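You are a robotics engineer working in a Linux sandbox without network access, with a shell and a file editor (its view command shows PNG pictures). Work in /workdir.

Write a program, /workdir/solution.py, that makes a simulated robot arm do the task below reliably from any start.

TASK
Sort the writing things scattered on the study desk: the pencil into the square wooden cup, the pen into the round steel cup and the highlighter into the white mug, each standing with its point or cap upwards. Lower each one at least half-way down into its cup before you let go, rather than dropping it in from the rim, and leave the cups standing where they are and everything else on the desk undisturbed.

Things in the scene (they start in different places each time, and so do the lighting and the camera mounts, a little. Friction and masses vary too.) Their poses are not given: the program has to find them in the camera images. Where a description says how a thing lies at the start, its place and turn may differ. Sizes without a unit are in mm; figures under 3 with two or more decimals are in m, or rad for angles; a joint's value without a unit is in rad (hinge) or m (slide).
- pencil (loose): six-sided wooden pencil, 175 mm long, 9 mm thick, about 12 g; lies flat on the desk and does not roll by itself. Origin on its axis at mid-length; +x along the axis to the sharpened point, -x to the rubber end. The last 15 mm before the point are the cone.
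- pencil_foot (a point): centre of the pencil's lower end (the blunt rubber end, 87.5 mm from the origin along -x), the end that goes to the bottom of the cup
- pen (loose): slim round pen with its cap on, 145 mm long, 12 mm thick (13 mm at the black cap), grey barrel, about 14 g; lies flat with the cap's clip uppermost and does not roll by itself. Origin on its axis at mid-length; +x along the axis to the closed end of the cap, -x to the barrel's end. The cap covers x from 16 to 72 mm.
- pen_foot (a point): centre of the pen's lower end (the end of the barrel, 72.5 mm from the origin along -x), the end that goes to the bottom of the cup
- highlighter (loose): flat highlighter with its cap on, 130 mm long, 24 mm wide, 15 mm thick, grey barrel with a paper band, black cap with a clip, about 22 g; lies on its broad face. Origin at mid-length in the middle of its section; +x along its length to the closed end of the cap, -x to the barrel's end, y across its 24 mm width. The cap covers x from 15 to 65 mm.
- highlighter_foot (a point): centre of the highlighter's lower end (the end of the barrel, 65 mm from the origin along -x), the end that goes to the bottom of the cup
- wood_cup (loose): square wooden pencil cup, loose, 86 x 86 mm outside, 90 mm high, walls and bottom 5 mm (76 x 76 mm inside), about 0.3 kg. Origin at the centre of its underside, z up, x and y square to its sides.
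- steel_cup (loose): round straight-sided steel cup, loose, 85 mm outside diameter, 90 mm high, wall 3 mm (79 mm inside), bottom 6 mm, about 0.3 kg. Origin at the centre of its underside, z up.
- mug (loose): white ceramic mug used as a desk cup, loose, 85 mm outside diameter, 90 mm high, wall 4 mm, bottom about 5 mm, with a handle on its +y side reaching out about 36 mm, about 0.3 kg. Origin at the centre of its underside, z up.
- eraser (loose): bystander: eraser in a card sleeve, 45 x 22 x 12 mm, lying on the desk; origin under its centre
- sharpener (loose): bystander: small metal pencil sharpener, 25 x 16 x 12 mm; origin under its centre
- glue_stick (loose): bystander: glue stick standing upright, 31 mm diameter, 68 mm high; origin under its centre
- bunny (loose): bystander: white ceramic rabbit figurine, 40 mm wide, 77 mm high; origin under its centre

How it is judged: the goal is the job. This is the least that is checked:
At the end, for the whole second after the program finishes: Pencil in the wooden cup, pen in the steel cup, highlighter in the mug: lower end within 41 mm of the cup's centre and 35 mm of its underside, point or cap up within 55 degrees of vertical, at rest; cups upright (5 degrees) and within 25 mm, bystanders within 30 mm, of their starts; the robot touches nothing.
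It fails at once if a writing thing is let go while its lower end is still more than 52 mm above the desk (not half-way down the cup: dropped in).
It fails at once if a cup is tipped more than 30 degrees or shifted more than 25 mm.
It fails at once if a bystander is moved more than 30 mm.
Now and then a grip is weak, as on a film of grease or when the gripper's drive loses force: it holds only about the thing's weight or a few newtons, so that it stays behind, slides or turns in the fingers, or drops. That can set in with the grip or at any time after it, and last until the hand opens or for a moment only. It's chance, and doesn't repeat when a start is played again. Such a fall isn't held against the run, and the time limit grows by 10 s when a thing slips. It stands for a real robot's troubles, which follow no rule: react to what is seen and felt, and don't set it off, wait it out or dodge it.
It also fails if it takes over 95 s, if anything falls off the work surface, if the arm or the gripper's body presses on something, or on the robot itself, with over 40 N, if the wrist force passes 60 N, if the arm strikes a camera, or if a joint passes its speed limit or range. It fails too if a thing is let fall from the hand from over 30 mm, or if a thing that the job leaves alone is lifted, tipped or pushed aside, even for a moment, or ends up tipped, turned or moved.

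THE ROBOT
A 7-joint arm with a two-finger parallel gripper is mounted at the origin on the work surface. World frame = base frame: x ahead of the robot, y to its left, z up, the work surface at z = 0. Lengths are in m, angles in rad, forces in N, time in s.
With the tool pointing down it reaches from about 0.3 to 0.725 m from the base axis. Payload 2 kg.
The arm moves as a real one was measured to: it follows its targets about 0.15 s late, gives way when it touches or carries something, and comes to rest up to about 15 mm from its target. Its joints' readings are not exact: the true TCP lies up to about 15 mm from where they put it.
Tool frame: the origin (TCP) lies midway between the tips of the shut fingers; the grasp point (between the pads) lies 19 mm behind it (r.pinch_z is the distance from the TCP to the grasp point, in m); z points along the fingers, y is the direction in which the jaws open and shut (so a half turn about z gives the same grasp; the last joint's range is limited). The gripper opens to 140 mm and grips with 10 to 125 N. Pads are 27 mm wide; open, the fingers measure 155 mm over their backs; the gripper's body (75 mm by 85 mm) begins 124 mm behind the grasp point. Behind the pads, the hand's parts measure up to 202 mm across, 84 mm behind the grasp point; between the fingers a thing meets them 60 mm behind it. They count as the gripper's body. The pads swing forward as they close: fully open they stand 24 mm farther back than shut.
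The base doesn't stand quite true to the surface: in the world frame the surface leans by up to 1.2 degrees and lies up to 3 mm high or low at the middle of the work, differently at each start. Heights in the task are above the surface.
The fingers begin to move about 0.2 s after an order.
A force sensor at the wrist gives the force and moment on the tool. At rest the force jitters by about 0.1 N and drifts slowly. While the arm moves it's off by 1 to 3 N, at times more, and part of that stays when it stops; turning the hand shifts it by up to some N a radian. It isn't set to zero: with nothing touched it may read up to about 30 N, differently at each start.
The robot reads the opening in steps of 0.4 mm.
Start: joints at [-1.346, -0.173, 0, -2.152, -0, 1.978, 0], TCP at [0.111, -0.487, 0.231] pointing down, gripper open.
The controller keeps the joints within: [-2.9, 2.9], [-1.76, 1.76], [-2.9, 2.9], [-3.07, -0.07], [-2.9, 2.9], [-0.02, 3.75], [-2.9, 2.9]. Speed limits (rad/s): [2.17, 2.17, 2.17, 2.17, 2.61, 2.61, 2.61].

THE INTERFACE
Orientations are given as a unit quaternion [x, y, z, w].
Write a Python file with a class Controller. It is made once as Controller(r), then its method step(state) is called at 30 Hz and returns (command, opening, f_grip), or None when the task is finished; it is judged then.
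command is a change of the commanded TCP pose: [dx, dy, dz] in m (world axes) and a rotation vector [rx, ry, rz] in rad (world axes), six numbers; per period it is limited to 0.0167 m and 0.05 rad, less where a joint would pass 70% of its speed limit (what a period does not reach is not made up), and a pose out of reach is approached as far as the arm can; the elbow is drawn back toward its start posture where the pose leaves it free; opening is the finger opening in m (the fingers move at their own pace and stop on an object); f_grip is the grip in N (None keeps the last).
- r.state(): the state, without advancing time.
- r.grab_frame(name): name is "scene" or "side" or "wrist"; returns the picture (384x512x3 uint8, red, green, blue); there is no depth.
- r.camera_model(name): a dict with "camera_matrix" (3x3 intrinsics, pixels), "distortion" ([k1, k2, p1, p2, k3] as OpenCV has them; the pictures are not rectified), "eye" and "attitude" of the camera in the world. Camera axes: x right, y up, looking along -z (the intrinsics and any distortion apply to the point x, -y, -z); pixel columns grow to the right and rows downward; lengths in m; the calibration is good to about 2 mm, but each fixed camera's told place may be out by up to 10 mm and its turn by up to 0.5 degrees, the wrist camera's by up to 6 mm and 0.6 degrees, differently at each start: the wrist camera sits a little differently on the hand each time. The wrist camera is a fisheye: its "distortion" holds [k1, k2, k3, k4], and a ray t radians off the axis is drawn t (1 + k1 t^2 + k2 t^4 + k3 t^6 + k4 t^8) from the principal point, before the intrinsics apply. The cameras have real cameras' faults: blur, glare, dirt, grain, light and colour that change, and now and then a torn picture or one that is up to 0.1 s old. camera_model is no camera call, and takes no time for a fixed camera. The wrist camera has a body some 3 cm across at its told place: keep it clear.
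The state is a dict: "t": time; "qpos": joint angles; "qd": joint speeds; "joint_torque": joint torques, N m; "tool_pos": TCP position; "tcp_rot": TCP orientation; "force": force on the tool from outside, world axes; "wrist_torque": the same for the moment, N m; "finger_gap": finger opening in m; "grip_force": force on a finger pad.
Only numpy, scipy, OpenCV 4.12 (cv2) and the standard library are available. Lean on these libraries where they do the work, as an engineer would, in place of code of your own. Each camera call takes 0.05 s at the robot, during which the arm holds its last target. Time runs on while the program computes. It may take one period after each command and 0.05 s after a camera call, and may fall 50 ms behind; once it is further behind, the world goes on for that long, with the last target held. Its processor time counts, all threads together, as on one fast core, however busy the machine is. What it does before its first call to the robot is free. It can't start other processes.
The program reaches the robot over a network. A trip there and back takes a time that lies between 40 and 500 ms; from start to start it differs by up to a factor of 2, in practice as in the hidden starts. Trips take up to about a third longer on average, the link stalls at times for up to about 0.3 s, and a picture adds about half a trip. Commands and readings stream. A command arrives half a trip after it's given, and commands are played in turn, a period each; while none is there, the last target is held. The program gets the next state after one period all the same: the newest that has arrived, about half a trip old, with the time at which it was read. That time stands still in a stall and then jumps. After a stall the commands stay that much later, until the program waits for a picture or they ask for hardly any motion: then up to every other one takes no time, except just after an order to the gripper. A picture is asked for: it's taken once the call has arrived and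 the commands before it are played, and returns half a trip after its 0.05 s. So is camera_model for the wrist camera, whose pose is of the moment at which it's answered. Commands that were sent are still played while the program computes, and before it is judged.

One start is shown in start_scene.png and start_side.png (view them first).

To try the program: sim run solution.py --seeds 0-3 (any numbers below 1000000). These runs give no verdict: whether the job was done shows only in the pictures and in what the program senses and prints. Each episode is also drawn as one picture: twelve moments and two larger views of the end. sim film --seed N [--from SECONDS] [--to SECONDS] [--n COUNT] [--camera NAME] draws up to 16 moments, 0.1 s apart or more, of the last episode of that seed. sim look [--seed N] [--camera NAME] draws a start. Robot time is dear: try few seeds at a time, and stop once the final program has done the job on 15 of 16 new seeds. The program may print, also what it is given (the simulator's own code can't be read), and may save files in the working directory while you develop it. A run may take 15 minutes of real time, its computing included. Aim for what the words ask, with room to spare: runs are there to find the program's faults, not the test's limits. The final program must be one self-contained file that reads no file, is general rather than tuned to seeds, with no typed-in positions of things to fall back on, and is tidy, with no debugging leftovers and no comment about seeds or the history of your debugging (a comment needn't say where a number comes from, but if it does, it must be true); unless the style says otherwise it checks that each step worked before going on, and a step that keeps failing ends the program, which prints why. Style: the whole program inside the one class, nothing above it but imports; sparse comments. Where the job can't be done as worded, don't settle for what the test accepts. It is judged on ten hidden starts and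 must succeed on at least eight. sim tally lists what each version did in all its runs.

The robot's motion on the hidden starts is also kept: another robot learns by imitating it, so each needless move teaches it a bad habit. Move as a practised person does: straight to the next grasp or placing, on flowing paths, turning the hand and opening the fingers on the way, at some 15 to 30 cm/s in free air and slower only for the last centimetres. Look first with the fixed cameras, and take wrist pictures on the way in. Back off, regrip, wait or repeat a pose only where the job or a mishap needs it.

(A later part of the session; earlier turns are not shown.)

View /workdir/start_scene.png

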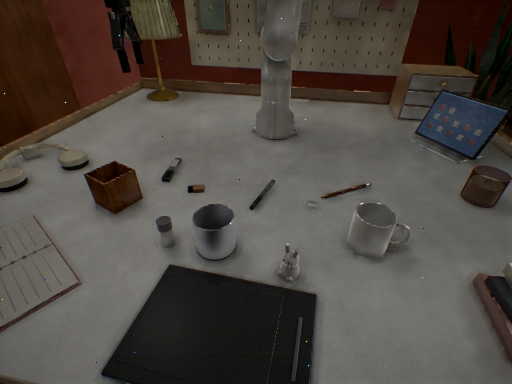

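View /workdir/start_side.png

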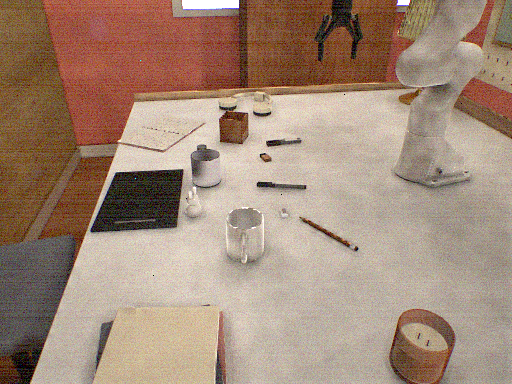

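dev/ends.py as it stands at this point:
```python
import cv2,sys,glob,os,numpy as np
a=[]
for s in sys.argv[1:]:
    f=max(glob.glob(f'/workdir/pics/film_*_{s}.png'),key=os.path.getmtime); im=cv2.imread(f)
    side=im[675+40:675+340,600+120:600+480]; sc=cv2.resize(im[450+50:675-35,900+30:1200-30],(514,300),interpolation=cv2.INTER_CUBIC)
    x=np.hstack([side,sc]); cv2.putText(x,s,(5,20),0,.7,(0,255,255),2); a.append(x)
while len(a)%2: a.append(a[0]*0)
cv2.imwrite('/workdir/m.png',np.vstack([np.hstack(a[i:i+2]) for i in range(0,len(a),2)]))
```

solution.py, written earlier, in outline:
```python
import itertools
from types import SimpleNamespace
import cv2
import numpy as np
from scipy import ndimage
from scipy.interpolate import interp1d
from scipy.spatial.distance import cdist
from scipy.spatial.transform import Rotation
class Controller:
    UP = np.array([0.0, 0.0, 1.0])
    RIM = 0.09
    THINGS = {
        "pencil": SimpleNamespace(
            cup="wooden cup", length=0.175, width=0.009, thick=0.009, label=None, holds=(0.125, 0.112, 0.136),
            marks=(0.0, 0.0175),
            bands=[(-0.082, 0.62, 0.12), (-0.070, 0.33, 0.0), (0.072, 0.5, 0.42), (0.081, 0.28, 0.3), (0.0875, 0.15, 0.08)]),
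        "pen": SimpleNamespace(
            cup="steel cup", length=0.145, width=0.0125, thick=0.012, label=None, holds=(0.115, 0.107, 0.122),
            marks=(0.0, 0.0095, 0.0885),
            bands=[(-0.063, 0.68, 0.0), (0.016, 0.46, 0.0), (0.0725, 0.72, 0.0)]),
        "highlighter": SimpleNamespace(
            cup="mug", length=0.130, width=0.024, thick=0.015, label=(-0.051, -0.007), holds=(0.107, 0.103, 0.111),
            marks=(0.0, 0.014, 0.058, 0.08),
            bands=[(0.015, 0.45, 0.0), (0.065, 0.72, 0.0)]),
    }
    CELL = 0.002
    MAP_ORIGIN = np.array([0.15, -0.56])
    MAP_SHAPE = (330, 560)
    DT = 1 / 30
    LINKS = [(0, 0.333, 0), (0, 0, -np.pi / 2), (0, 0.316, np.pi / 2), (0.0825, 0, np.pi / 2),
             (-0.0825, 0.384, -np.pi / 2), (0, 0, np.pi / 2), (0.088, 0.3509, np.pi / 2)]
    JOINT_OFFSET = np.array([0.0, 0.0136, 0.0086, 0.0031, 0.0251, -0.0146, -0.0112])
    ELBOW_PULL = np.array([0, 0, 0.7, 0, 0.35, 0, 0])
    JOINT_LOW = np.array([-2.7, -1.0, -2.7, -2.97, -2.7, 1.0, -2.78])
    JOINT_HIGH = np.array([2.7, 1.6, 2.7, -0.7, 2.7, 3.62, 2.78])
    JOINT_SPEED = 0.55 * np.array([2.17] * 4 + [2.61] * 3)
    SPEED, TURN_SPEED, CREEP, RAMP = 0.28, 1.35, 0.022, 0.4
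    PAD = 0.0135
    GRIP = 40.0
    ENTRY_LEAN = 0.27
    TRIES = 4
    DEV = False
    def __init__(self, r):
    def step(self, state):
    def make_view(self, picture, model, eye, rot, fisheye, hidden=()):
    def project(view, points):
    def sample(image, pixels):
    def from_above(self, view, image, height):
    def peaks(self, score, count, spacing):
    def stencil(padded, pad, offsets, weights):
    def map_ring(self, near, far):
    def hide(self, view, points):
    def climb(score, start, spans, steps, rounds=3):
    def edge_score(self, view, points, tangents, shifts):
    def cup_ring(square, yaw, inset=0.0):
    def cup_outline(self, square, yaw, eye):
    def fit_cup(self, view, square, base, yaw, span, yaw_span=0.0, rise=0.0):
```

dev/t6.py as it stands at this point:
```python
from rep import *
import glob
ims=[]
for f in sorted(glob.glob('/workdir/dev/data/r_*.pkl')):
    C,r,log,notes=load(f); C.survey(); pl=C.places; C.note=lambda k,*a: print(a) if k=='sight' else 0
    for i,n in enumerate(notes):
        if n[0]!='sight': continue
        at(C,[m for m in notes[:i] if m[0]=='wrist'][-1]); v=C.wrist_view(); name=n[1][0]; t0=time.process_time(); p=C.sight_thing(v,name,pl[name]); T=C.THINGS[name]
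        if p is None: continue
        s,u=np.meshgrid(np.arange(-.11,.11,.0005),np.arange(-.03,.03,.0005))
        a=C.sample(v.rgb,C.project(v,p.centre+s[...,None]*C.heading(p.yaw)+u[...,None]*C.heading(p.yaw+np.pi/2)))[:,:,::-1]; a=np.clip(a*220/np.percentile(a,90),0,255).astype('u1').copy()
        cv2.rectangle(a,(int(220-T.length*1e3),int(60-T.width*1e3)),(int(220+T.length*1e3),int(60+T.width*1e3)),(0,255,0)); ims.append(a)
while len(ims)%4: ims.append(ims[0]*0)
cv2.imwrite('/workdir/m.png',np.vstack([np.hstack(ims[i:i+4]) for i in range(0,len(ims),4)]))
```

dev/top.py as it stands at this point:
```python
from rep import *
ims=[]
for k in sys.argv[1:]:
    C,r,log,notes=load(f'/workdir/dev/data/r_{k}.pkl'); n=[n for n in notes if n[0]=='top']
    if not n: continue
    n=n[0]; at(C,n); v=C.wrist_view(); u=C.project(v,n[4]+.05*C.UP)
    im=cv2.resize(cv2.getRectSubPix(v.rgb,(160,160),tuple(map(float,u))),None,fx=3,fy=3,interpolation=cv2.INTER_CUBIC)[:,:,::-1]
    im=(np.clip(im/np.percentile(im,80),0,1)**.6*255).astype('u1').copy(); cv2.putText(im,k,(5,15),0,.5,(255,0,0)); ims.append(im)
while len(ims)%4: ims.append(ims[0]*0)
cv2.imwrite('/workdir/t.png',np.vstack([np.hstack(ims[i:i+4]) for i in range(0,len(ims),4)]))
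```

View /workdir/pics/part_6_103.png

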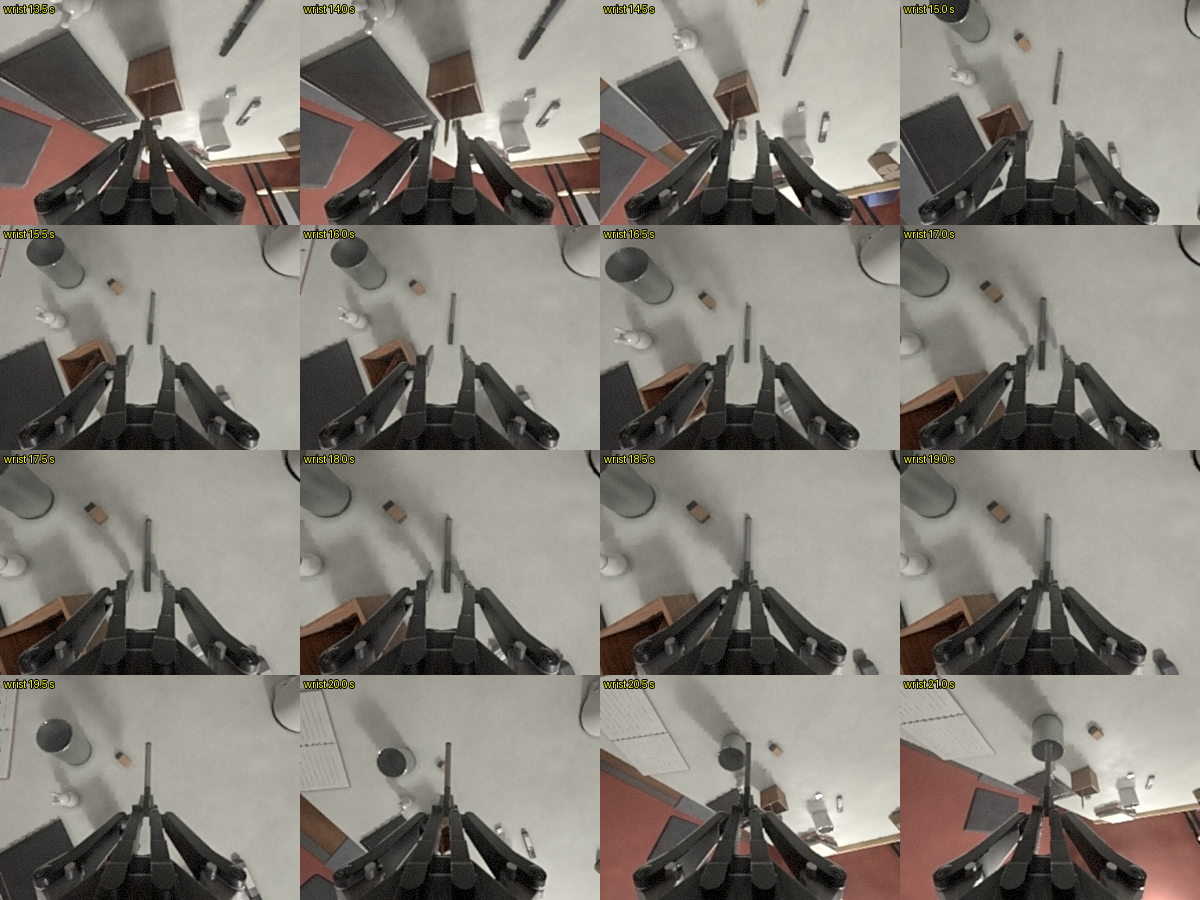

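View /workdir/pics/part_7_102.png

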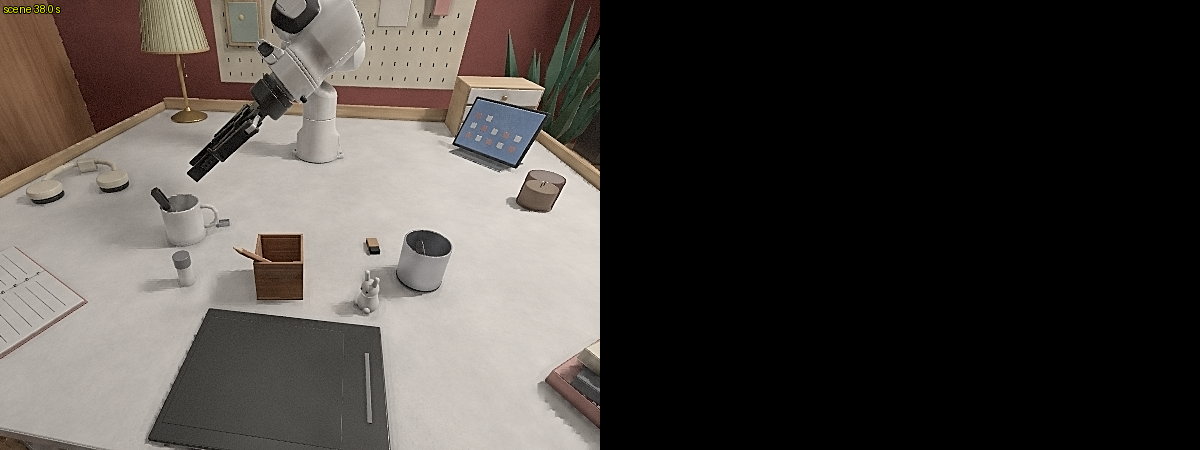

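```bash
cd /workdir; ls dev/data | head -30; cat > dev/foot.py <<'EOF'
import sys,subprocess,glob,pickle,cv2,numpy as np,os
sys.path.insert(0,'/workdir')
from solution import Controller
from scipy.spatial.transform import Rotation
log,notes=pickle.load(open(sorted(glob.glob('/workdir/dev/data/r_*.pkl'))[0],'rb'))
models=[m for _,m in notes[0][1][0]]
c=Controller(None); rows=[]
for s in sys.argv[1:]:
    tiles=[]
    for cam,m in zip(('scene','side'),models):
        f=f'/workdir/dev/data/end_{s}_{cam}.png'
        if not os.path.exists(f):
            o=subprocess.run(['sim','film','--seed',s,'--from','95','--n','1','--camera',cam],capture_output=True,text=True)
            if 'picture' not in o.stdout: print(o.stdout,o.stderr)
            cv2.imwrite(f,cv2.imread(o.stdout.split()[-1])[:450,:600])
        im=cv2.resize(cv2.imread(f),(512,384),interpolation=cv2.INTER_AREA)[...,::-1].copy()
        v=c.make_view(im,m,np.array(m['eye']),Rotation.from_quat(m['attitude']).as_matrix(),False)
        c.map_ring=lambda a,b:Controller.map_ring(c,.35,.82)
        fits=[c.fit_cup(v,True,b,y,.02,.12) for sq,b,y in c.rim_candidates([v]) if sq]
        w=max(fits,key=lambda f:f.score+2*min(c.cup_colour(v,f)[1],.25))
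        Z=5; p0=c.project(v,w.base+[0,0,.085])-40
        M=np.array([[Z,0,-Z*p0[0]],[0,Z,-Z*p0[1]]],float)
        t=cv2.warpAffine(v.rgb.astype(np.uint8)[...,::-1],M,(400,400),flags=cv2.INTER_CUBIC)
        P=lambda p:tuple(((c.project(v,p+w.base)-p0)*Z).round().astype(int).tolist())
        for p in c.cup_ring(True,w.yaw)[0]: cv2.circle(t,P(p+[0,0,.09]),1,(255,255,0),-1)
        for k in range(4):
            for side in(1,-1):
                a=c.heading(w.yaw+k*np.pi/2); b=side*c.heading(w.yaw+(k+1)*np.pi/2)
                if (a+b)@w.base<-.2: continue
                for lat,col in((0,(0,255,0)),(.022,(0,255,255)),(.0335,(0,0,255))):
                    foot=-.0335*a-lat*b+[0,0,.0085]; over=.0335*(a+b)+[0,0,.0925]
                    d=over-foot; cv2.circle(t,P(foot+.175*d/np.linalg.norm(d)),2,col,-1)
        cv2.putText(t,s,(5,20),0,.7,(0,255,255),2); tiles.append(t)
    rows.append(np.hstack(tiles))
if len(rows)%2: rows.append(rows[0]*0)
cv2.imwrite('/workdir/t.png',np.vstack([np.hstack(rows[i:i+2]) for i in range(0,len(rows),2)]))
EOF
python3 dev/foot.py 100 101 102 103
```

```text
cal3.pkl
cal4.pkl
ik_1063380.pkl
obs.pkl
old1.pkl
probe_17992198315.pkl
r_1087794.pkl
r_1106848.pkl
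r_1179024.pkl
r_1183841.pkl
r_1209020.pkl
r_1221262.pkl
r_1312999.pkl
r_1371332.pkl
r_1410988.pkl
r_1464227.pkl
r_1465299.pkl
r_1485763.pkl
s0.pkl
s1.pkl
s10.pkl
s11.pkl
s12.pkl
s13.pkl
s14.pkl
s15.pkl
s2.pkl
s3.pkl
s4.pkl
s5.pkl
```

View /workdir/t.png

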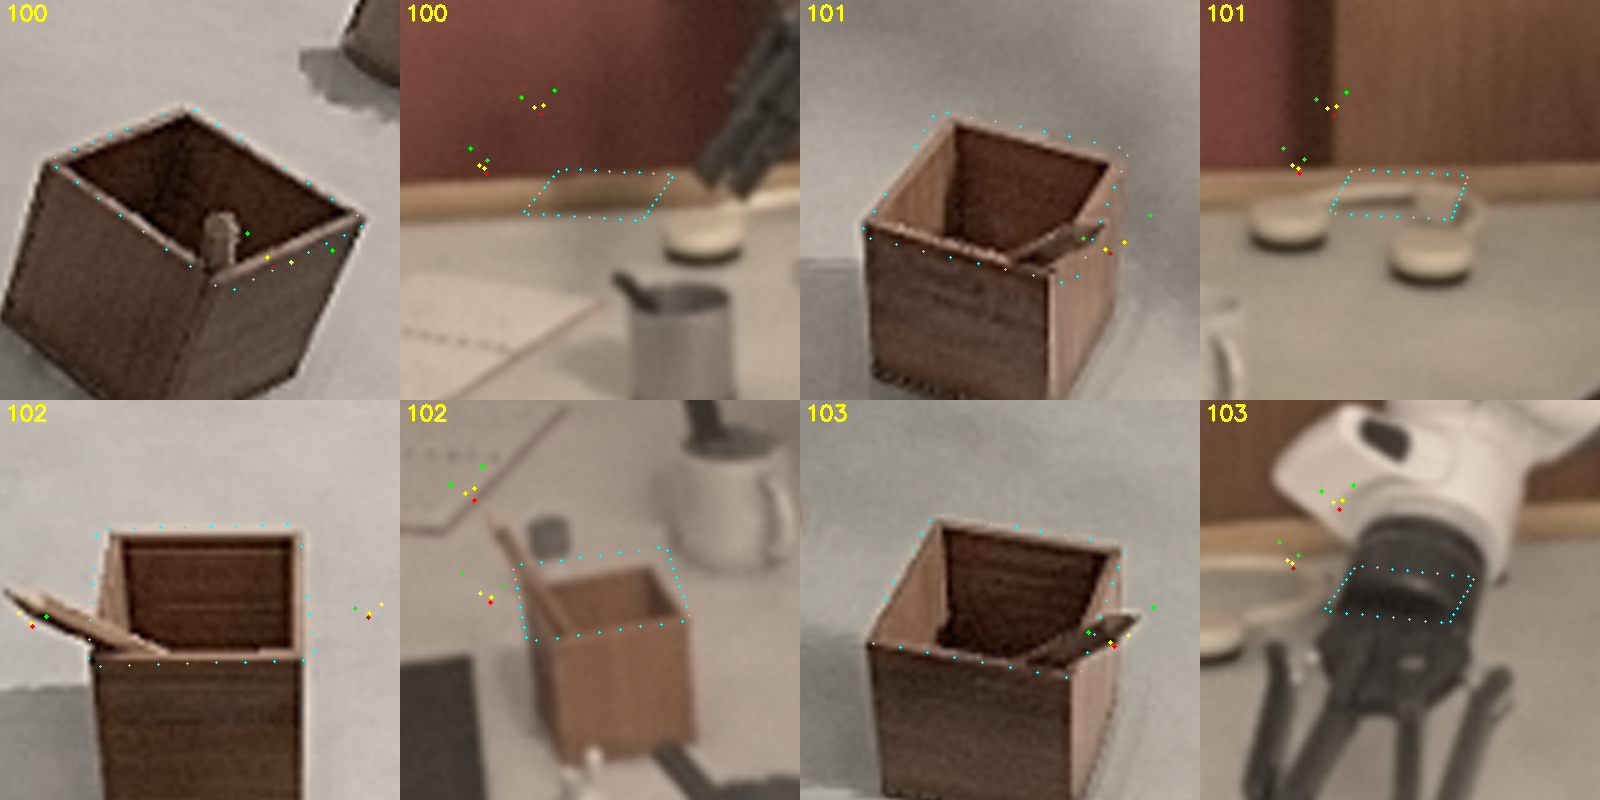

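```bash
cd /workdir; sed -i "s/zip(('scene','side'),models)/zip(('scene',),models)/; s/^        Z=5;/        w=max((c.fit_cup(v,True,w.base+k*(v.eye-w.base),w.yaw,.012,.12) for k in np.arange(-.16,.08,.02)),key=lambda f:f.score)\n        Z=5;/; s/^if len(rows)%2: rows.append(rows\[0\]\*0)/while len(rows)%4: rows.append(rows[0]*0)/; s/rows\[i:i+2\]) for i in range(0,len(rows),2)/rows[i:i+4]) for i in range(0,len(rows),4)/" dev/foot.py; sim run solution.py --seeds 104-107; python3 dev/ends.py 104 105 106 107; python3 dev/foot.py 100 101 102 103 104 105 106 107
```

```text
seed 104: ran (37.57 s, 1.33 s of it while the program computed)
  peaks (forces smoothed over 0.04 s; joint_speed as a share of its limit): {'wrist_N': 13.52, 'joint_speed': 0.58}
seed 105: ran (36.87 s, 1.1 s of it while the program computed)
  peaks (forces smoothed over 0.04 s; joint_speed as a share of its limit): {'wrist_N': 12.04, 'joint_speed': 0.59}
seed 106: ran (40.06 s, 1.81 s of it while the program computed)
  peaks (forces smoothed over 0.04 s; joint_speed as a share of its limit): {'wrist_N': 13.58, 'joint_speed': 0.7}
seed 107: ran (40.95 s, 1.23 s of it while the program computed)
  peaks (forces smoothed over 0.04 s; joint_speed as a share of its limit): {'wrist_N': 11.21, 'joint_speed': 0.64}
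seed 104 drawn, picture: /workdir/pics/film_45_104.png
seed 105 drawn, picture: /workdir/pics/film_45_105.png
seed 106 drawn, picture: /workdir/pics/film_45_106.png
seed 107 drawn, picture: /workdir/pics/film_45_107.png
4 run
```

View /workdir/m.png

View /workdir/t.png

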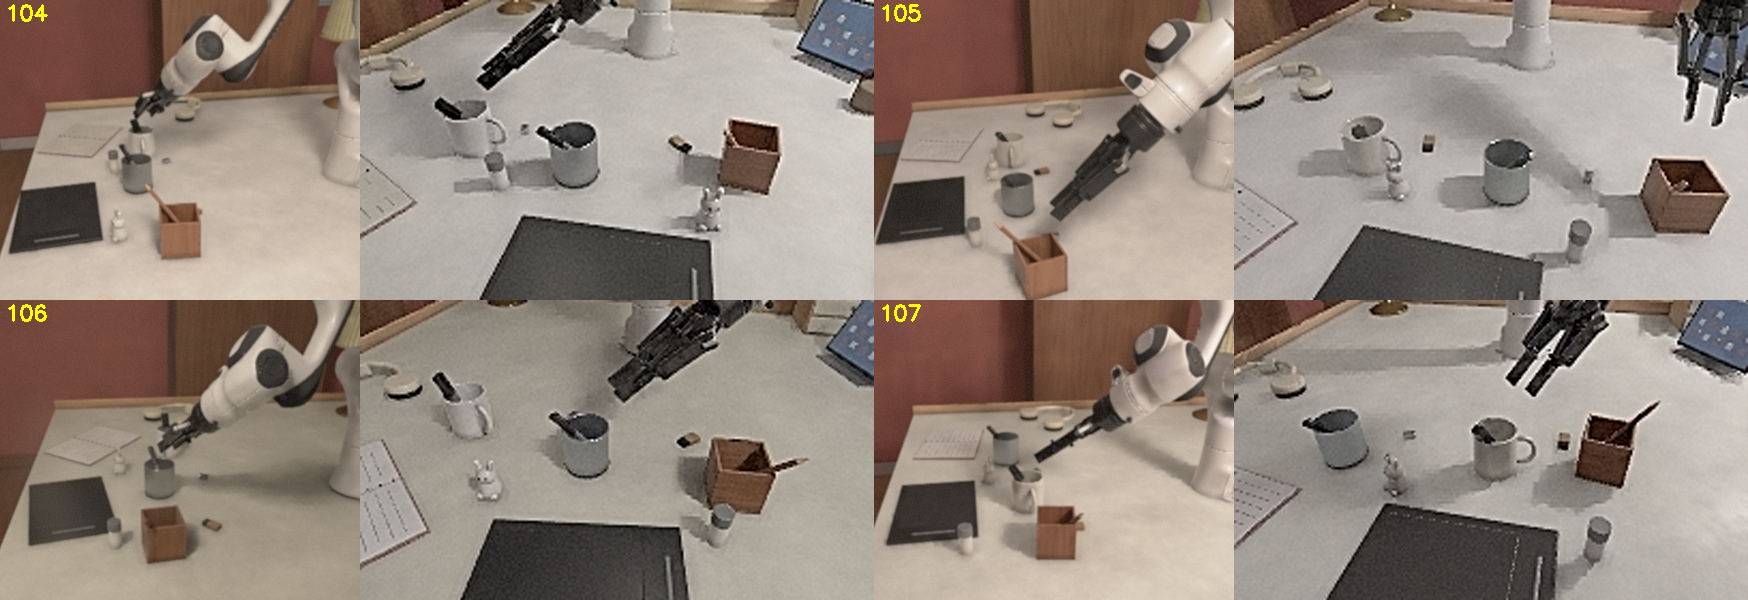

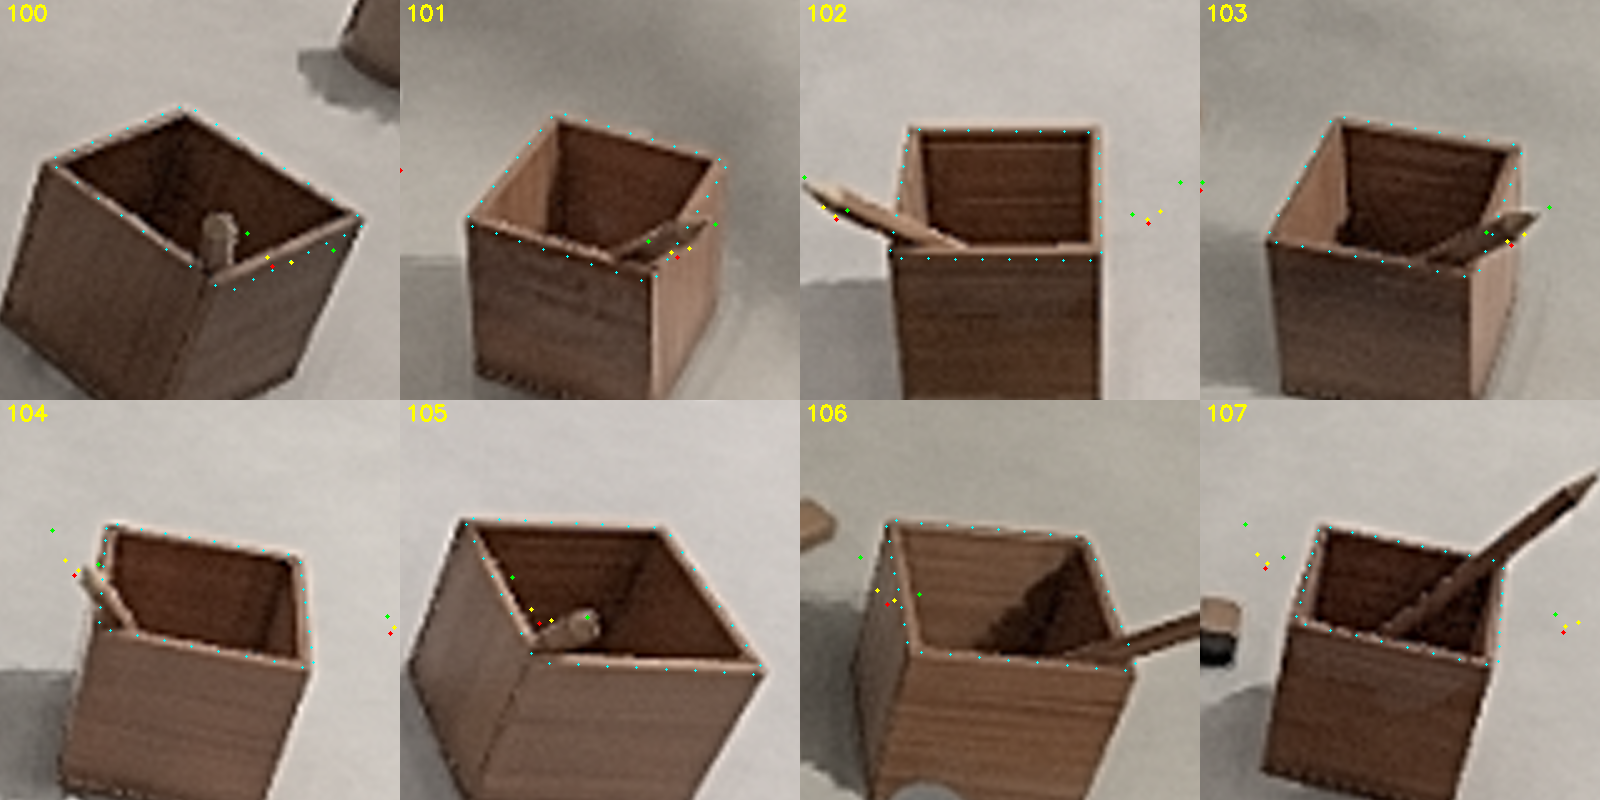

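```bash
cd /workdir; sed -i "s/Z=5; p0=c.project(v,w.base+\[0,0,.085\])-40/Z=3.6; p0=c.project(v,w.base+[0,0,.095])-55/; /if (a+b)@w.base<-.2/d" dev/foot.py; python3 dev/foot.py 104 105 106 107; sim film --seed 104 --from 20 --to 37 --n 16 --camera wrist
```

View /workdir/t.png

View /workdir/pics/film_45_104.png

```text
picture: /workdir/pics/part_20_104.png
```

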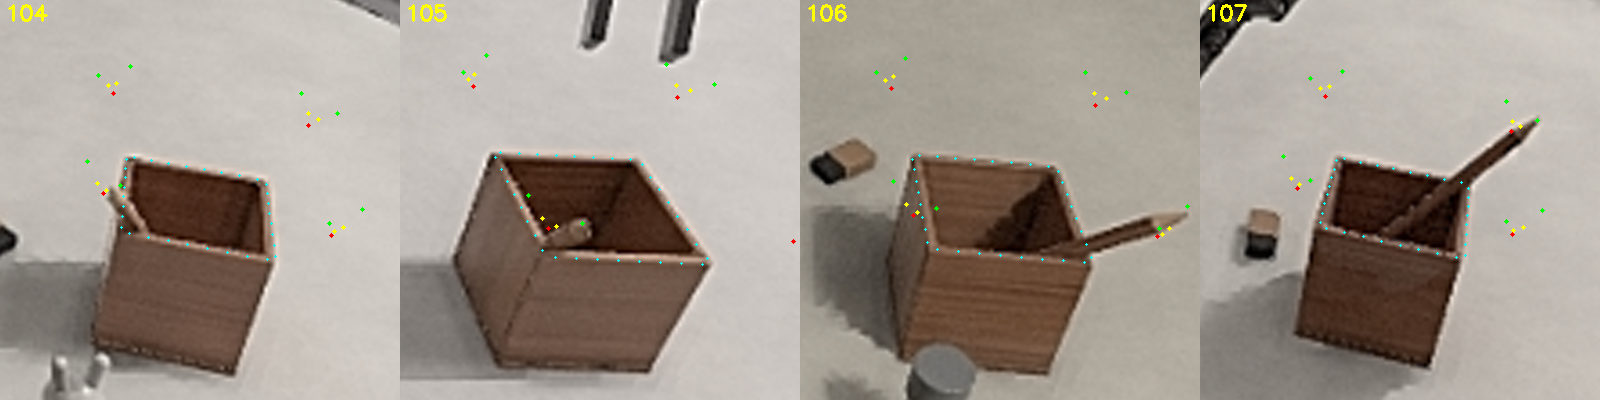

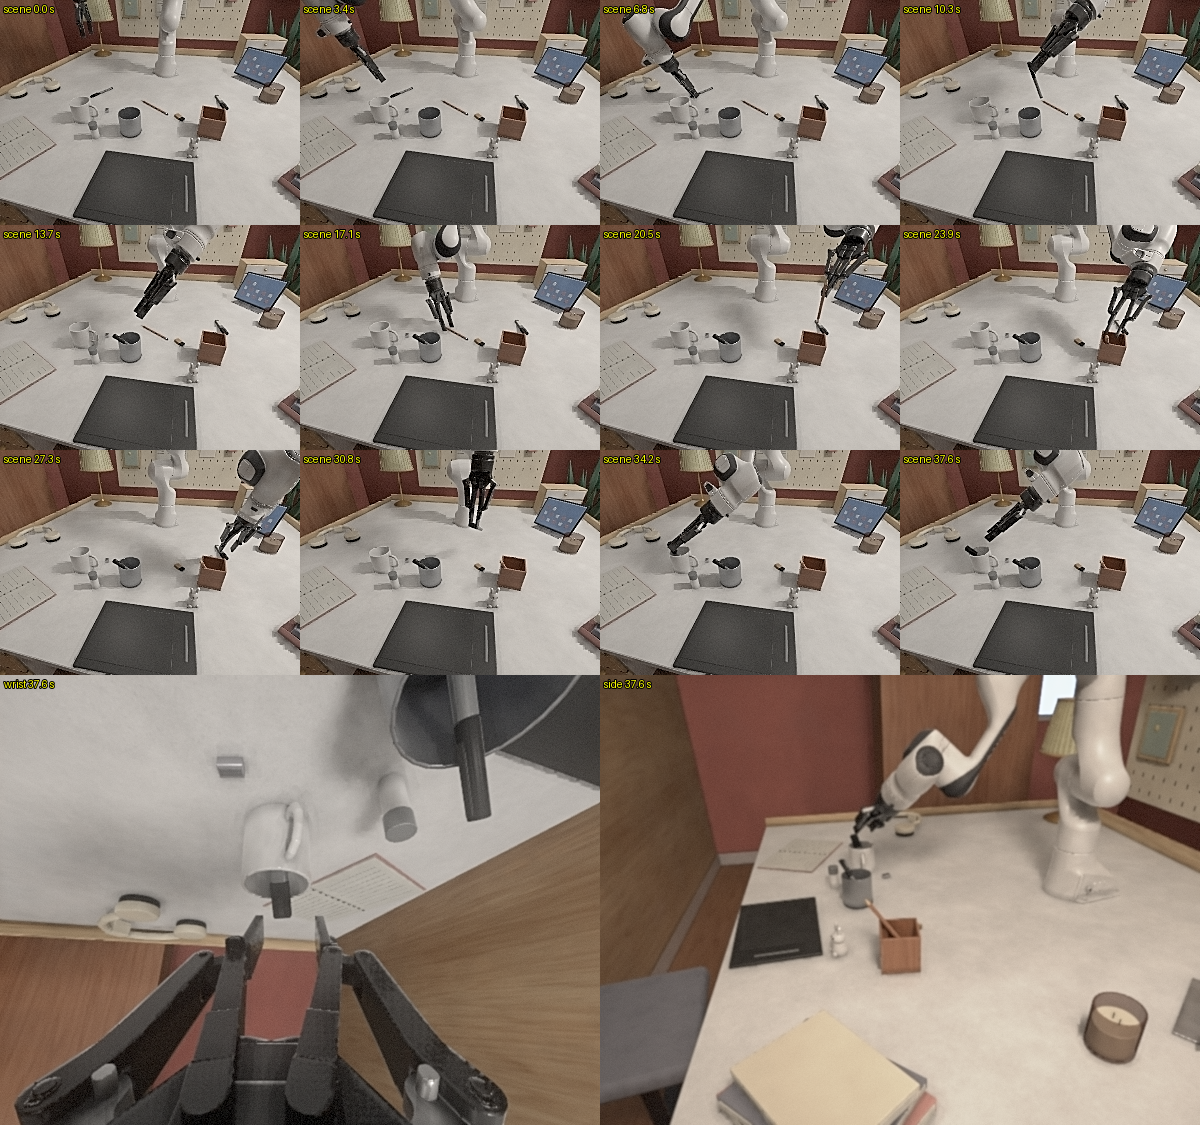

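```bash
cd /workdir; sim run solution.py --seeds 108-111; python3 dev/ends.py 108 109 110 111; python3 dev/foot.py 108 109 110 111
```

View /workdir/m.png

View /workdir/t.png

```text
seed 108: ran (37.89 s, 0.98 s of it while the program computed)
  peaks (forces smoothed over 0.04 s; joint_speed as a share of its limit): {'wrist_N': 9.71, 'joint_speed': 0.6}
seed 109: ran (40.72 s, 1.22 s of it while the program computed)
  peaks (forces smoothed over 0.04 s; joint_speed as a share of its limit): {'wrist_N': 8.94, 'joint_speed': 0.66}
seed 110: ran (37.13 s, 1.14 s of it while the program computed)
  peaks (forces smoothed over 0.04 s; joint_speed as a share of its limit): {'wrist_N': 9.4, 'joint_speed': 0.71}
seed 111: ran (37.13 s, 1.44 s of it while the program computed)
  peaks (forces smoothed over 0.04 s; joint_speed as a share of its limit): {'wrist_N': 18.34, 'joint_speed': 0.59}
seed 108 drawn, picture: /workdir/pics/film_49_108.png
seed 109 drawn, picture: /workdir/pics/film_49_109.png
seed 110 drawn, picture: /workdir/pics/film_49_110.png
seed 111 drawn, picture: /workdir/pics/film_49_111.png
4 run
```

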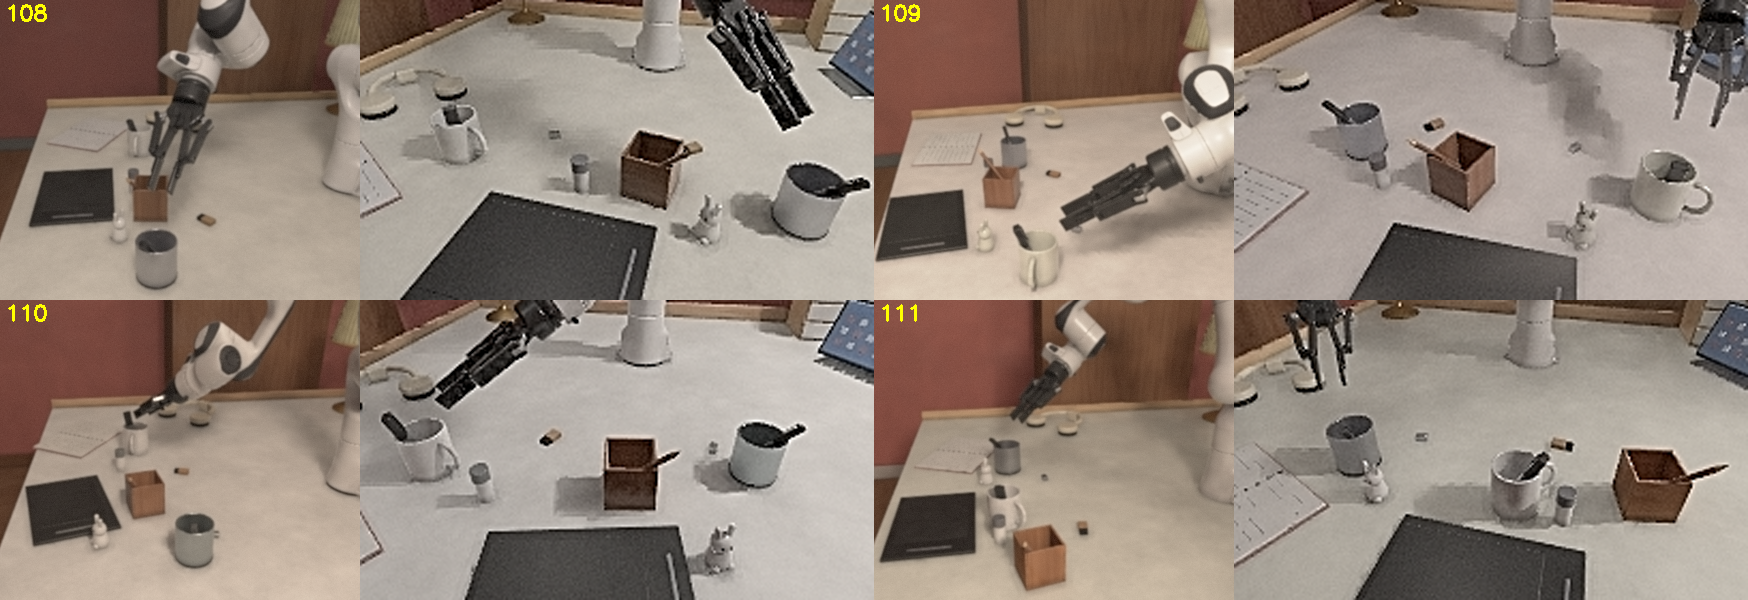

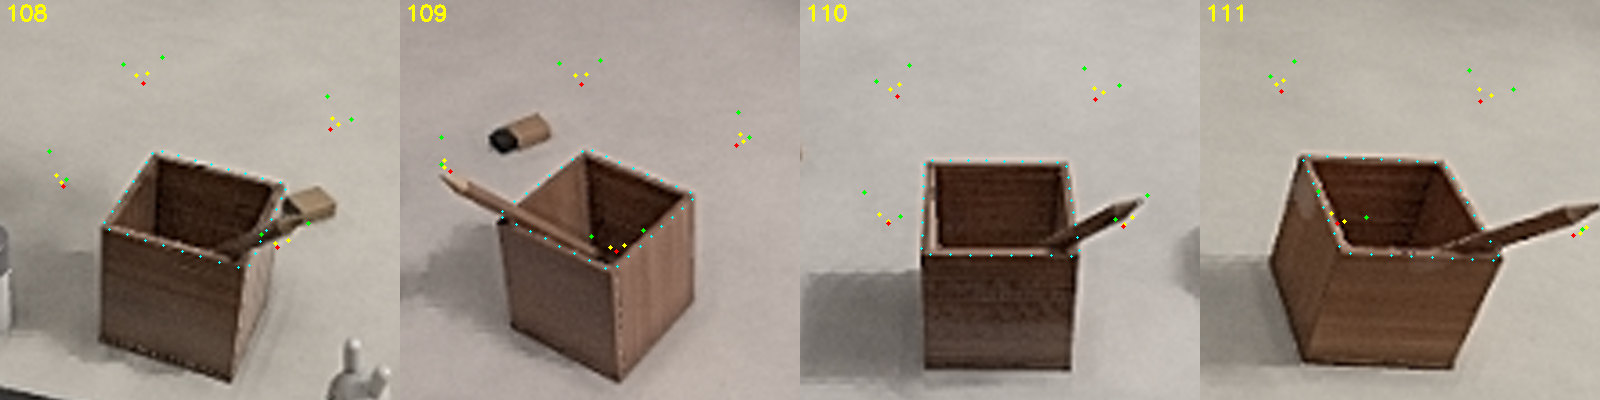

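```bash
cd /workdir; sim run solution.py --seeds 112-115; python3 dev/ends.py 112 113 114 115; python3 dev/foot.py 112 113 114 115
```

View /workdir/m.png

View /workdir/t.png

View /workdir/pics/film_49_109.png

```text
seed 112: ran (38.02 s, 1.81 s of it while the program computed)
  peaks (forces smoothed over 0.04 s; joint_speed as a share of its limit): {'wrist_N': 20.25, 'joint_speed': 0.61}
seed 113: ran (39.59 s, 1.37 s of it while the program computed)
  peaks (forces smoothed over 0.04 s; joint_speed as a share of its limit): {'wrist_N': 11.09, 'joint_speed': 0.64}
seed 114: ran (39.2 s, 1.18 s of it while the program computed)
  peaks (forces smoothed over 0.04 s; joint_speed as a share of its limit): {'wrist_N': 8.56, 'joint_speed': 0.6}
seed 115: ran (40.77 s, 0.97 s of it while the program computed)
  peaks (forces smoothed over 0.04 s; joint_speed as a share of its limit): {'wrist_N': 9.0, 'joint_speed': 0.58}
seed 112 drawn, picture: /workdir/pics/film_53_112.png
seed 113 drawn, picture: /workdir/pics/film_53_113.png
seed 114 drawn, picture: /workdir/pics/film_53_114.png
seed 115 drawn, picture: /workdir/pics/film_53_115.png
4 run
```

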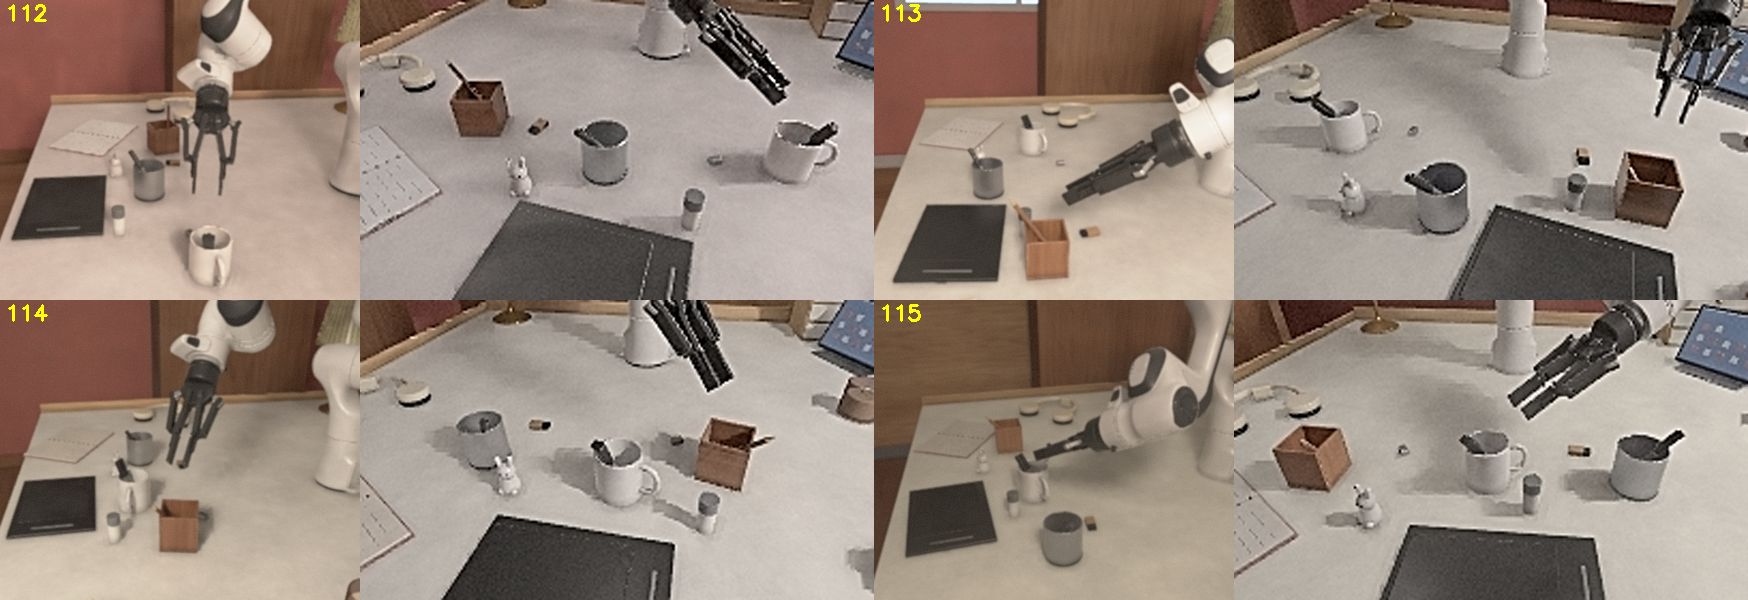

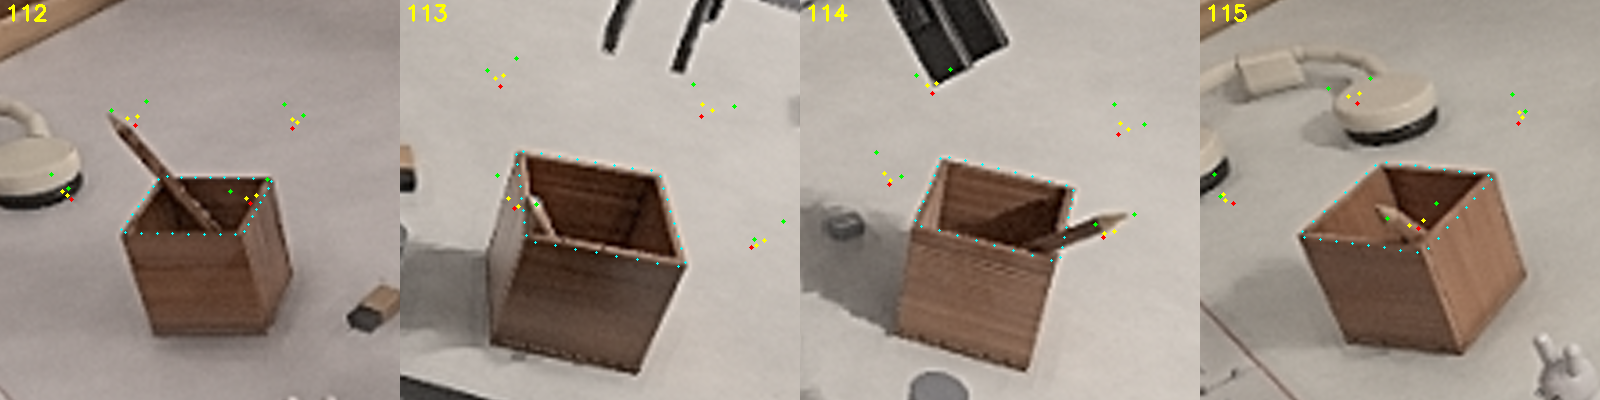

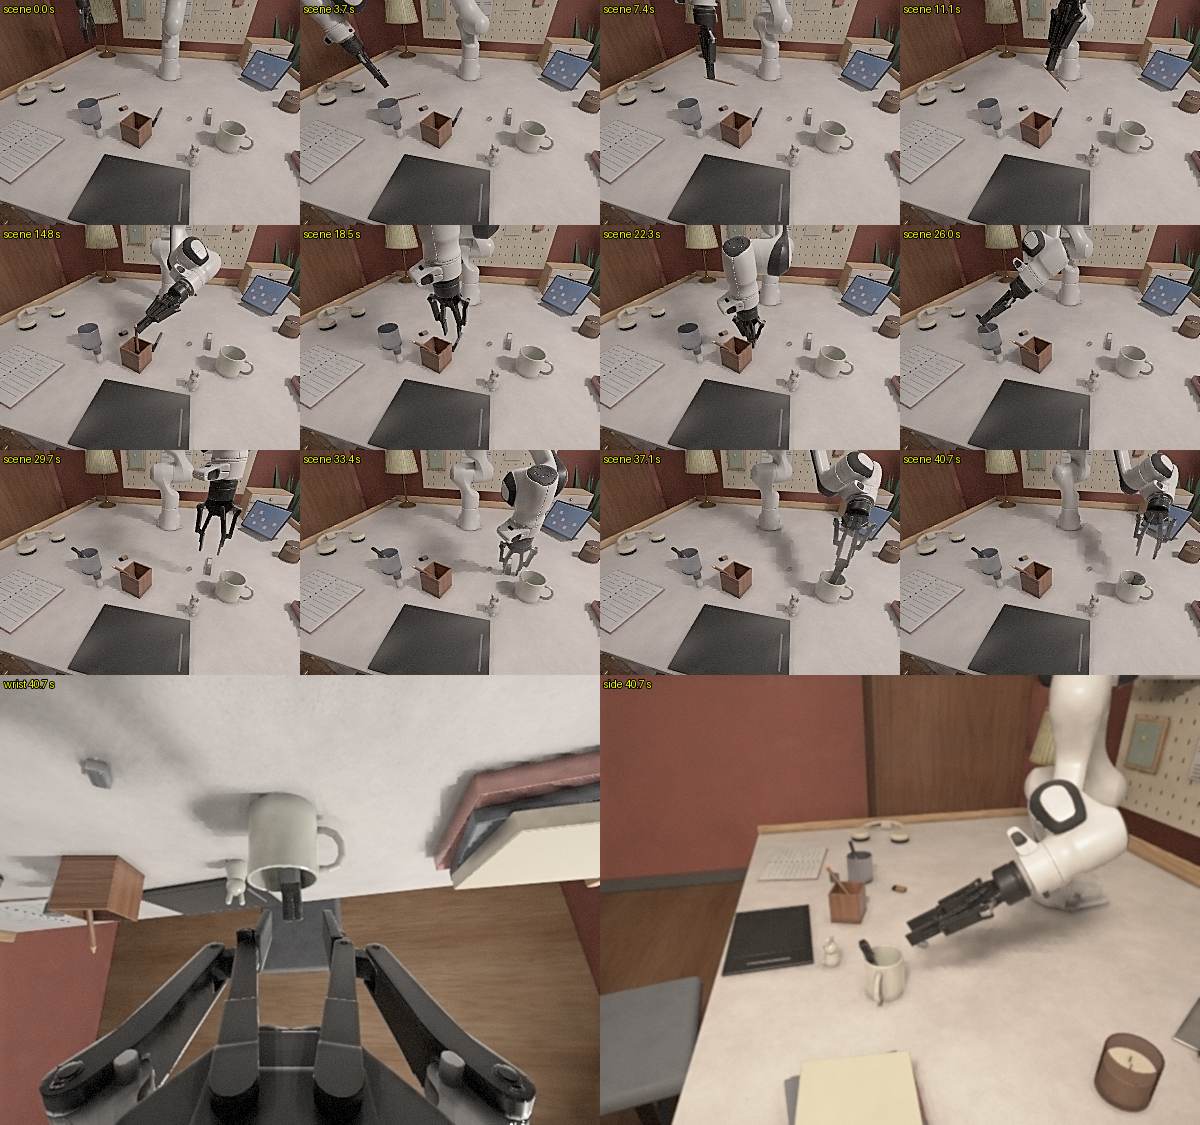

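```bash
cd /workdir; sim tally | tail -4; grep -n "#" solution.py; grep -n "open(\|print\|seed\|note" solution.py; python3 - <<'EOF'
import ast,re
s=open('solution.py').read(); t=ast.parse(s)
print([type(n).__name__ for n in t.body])
for f in t.body[-1].body:
    if isinstance(f,ast.FunctionDef):
        if len(re.findall(r'\.'+f.name+r'\b',s))==0: print('unused method',f.name)
        st={n.id for n in ast.walk(f) if isinstance(n,ast.Name) and isinstance(n.ctx,ast.Store)}|{a.arg for a in f.args.args}
        ld={n.id for n in ast.walk(f) if isinstance(n,ast.Name) and isinstance(n.ctx,ast.Load)}
        if st-ld-{'_','self'}: print(f.name,st-ld-{'_','self'})
EOF
```

```text
version 8, dev/try.py: 4 runs, on seeds 3-6; peak wrist force 25 N, highest fall 1 mm, largest shift of a thing to be left alone 0 mm
version 9, dev/slip.py: 2 runs, on seeds 10-11; peak wrist force 8 N, highest fall 3 mm, largest shift of a thing to be left alone 0 mm
version 10, dev/try.py: 6 runs, on seeds 20-25; peak wrist force 20 N, highest fall 7 mm, largest shift of a thing to be left alone 0 mm
version 11, solution.py as it stands: 16 runs, on seeds 100-115; peak wrist force 20 N, highest fall 3 mm, largest shift of a thing to be left alone 14 mm
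15:    # holds (places to grip) and marks (cross edges) count from the foot; label and bands count from the middle,
16:    # each band being (its upper end, darkness, orangeness)
36:    # modified Denavit-Hartenberg rows (a, d, alpha); the last reaches to the TCP
39:    # true angle minus reading, fitted to wrist pictures of the cups taken from many sides
67:    # ---- pictures ----
95:        small[unseen] = 255 * (np.indices(unseen.shape).sum(0) % 2)[unseen, None]  # cancels out in the median
155:    # ---- cups ----
254:    # ---- writing things ----
378:    # ---- the arm; a pose is x, y, z, yaw, pitch, roll, with no pitch or roll when the tool points down ----
594:    # ---- looking ----
659:    # ---- picking ----
841:        yield from self.wait(lambda: False, 2 * self.DT)  # the pads swing forward as they close: unload them first
862:    # ---- the thing in the hand: its foot lies reach from the pivot between the pads, at angle to the fingers ----
918:    # ---- placing ----
926:        # a pencil rolls along a flat rim and its foot skids: it stays put with its top in a corner, its foot at a wall
1003:            # a thing that has slipped goes in upright, so that it does not matter if it still hangs loose
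1025:    # ---- the job ----
1057:            if self.places[name] is None:  # the picture may have been torn
1097:        self.cups["mug"].extras.append((0, 0, 0.07, 0.07))  # its handle, whichever way it points
1111:                self.cups[self.THINGS[name].cup].extras.append((0, 0, 0.075, 0.17))  # it may have fallen in
64:            print("stopped:", reason)
1067:            print(f"the {name} slipped from the fingers")
['Import', 'ImportFrom', 'Import', 'Import', 'ImportFrom', 'ImportFrom', 'ImportFrom', 'ImportFrom', 'ClassDef']
unused method __init__
unused method step
rim_candidates {'score'}
update_cups {'label'}
```

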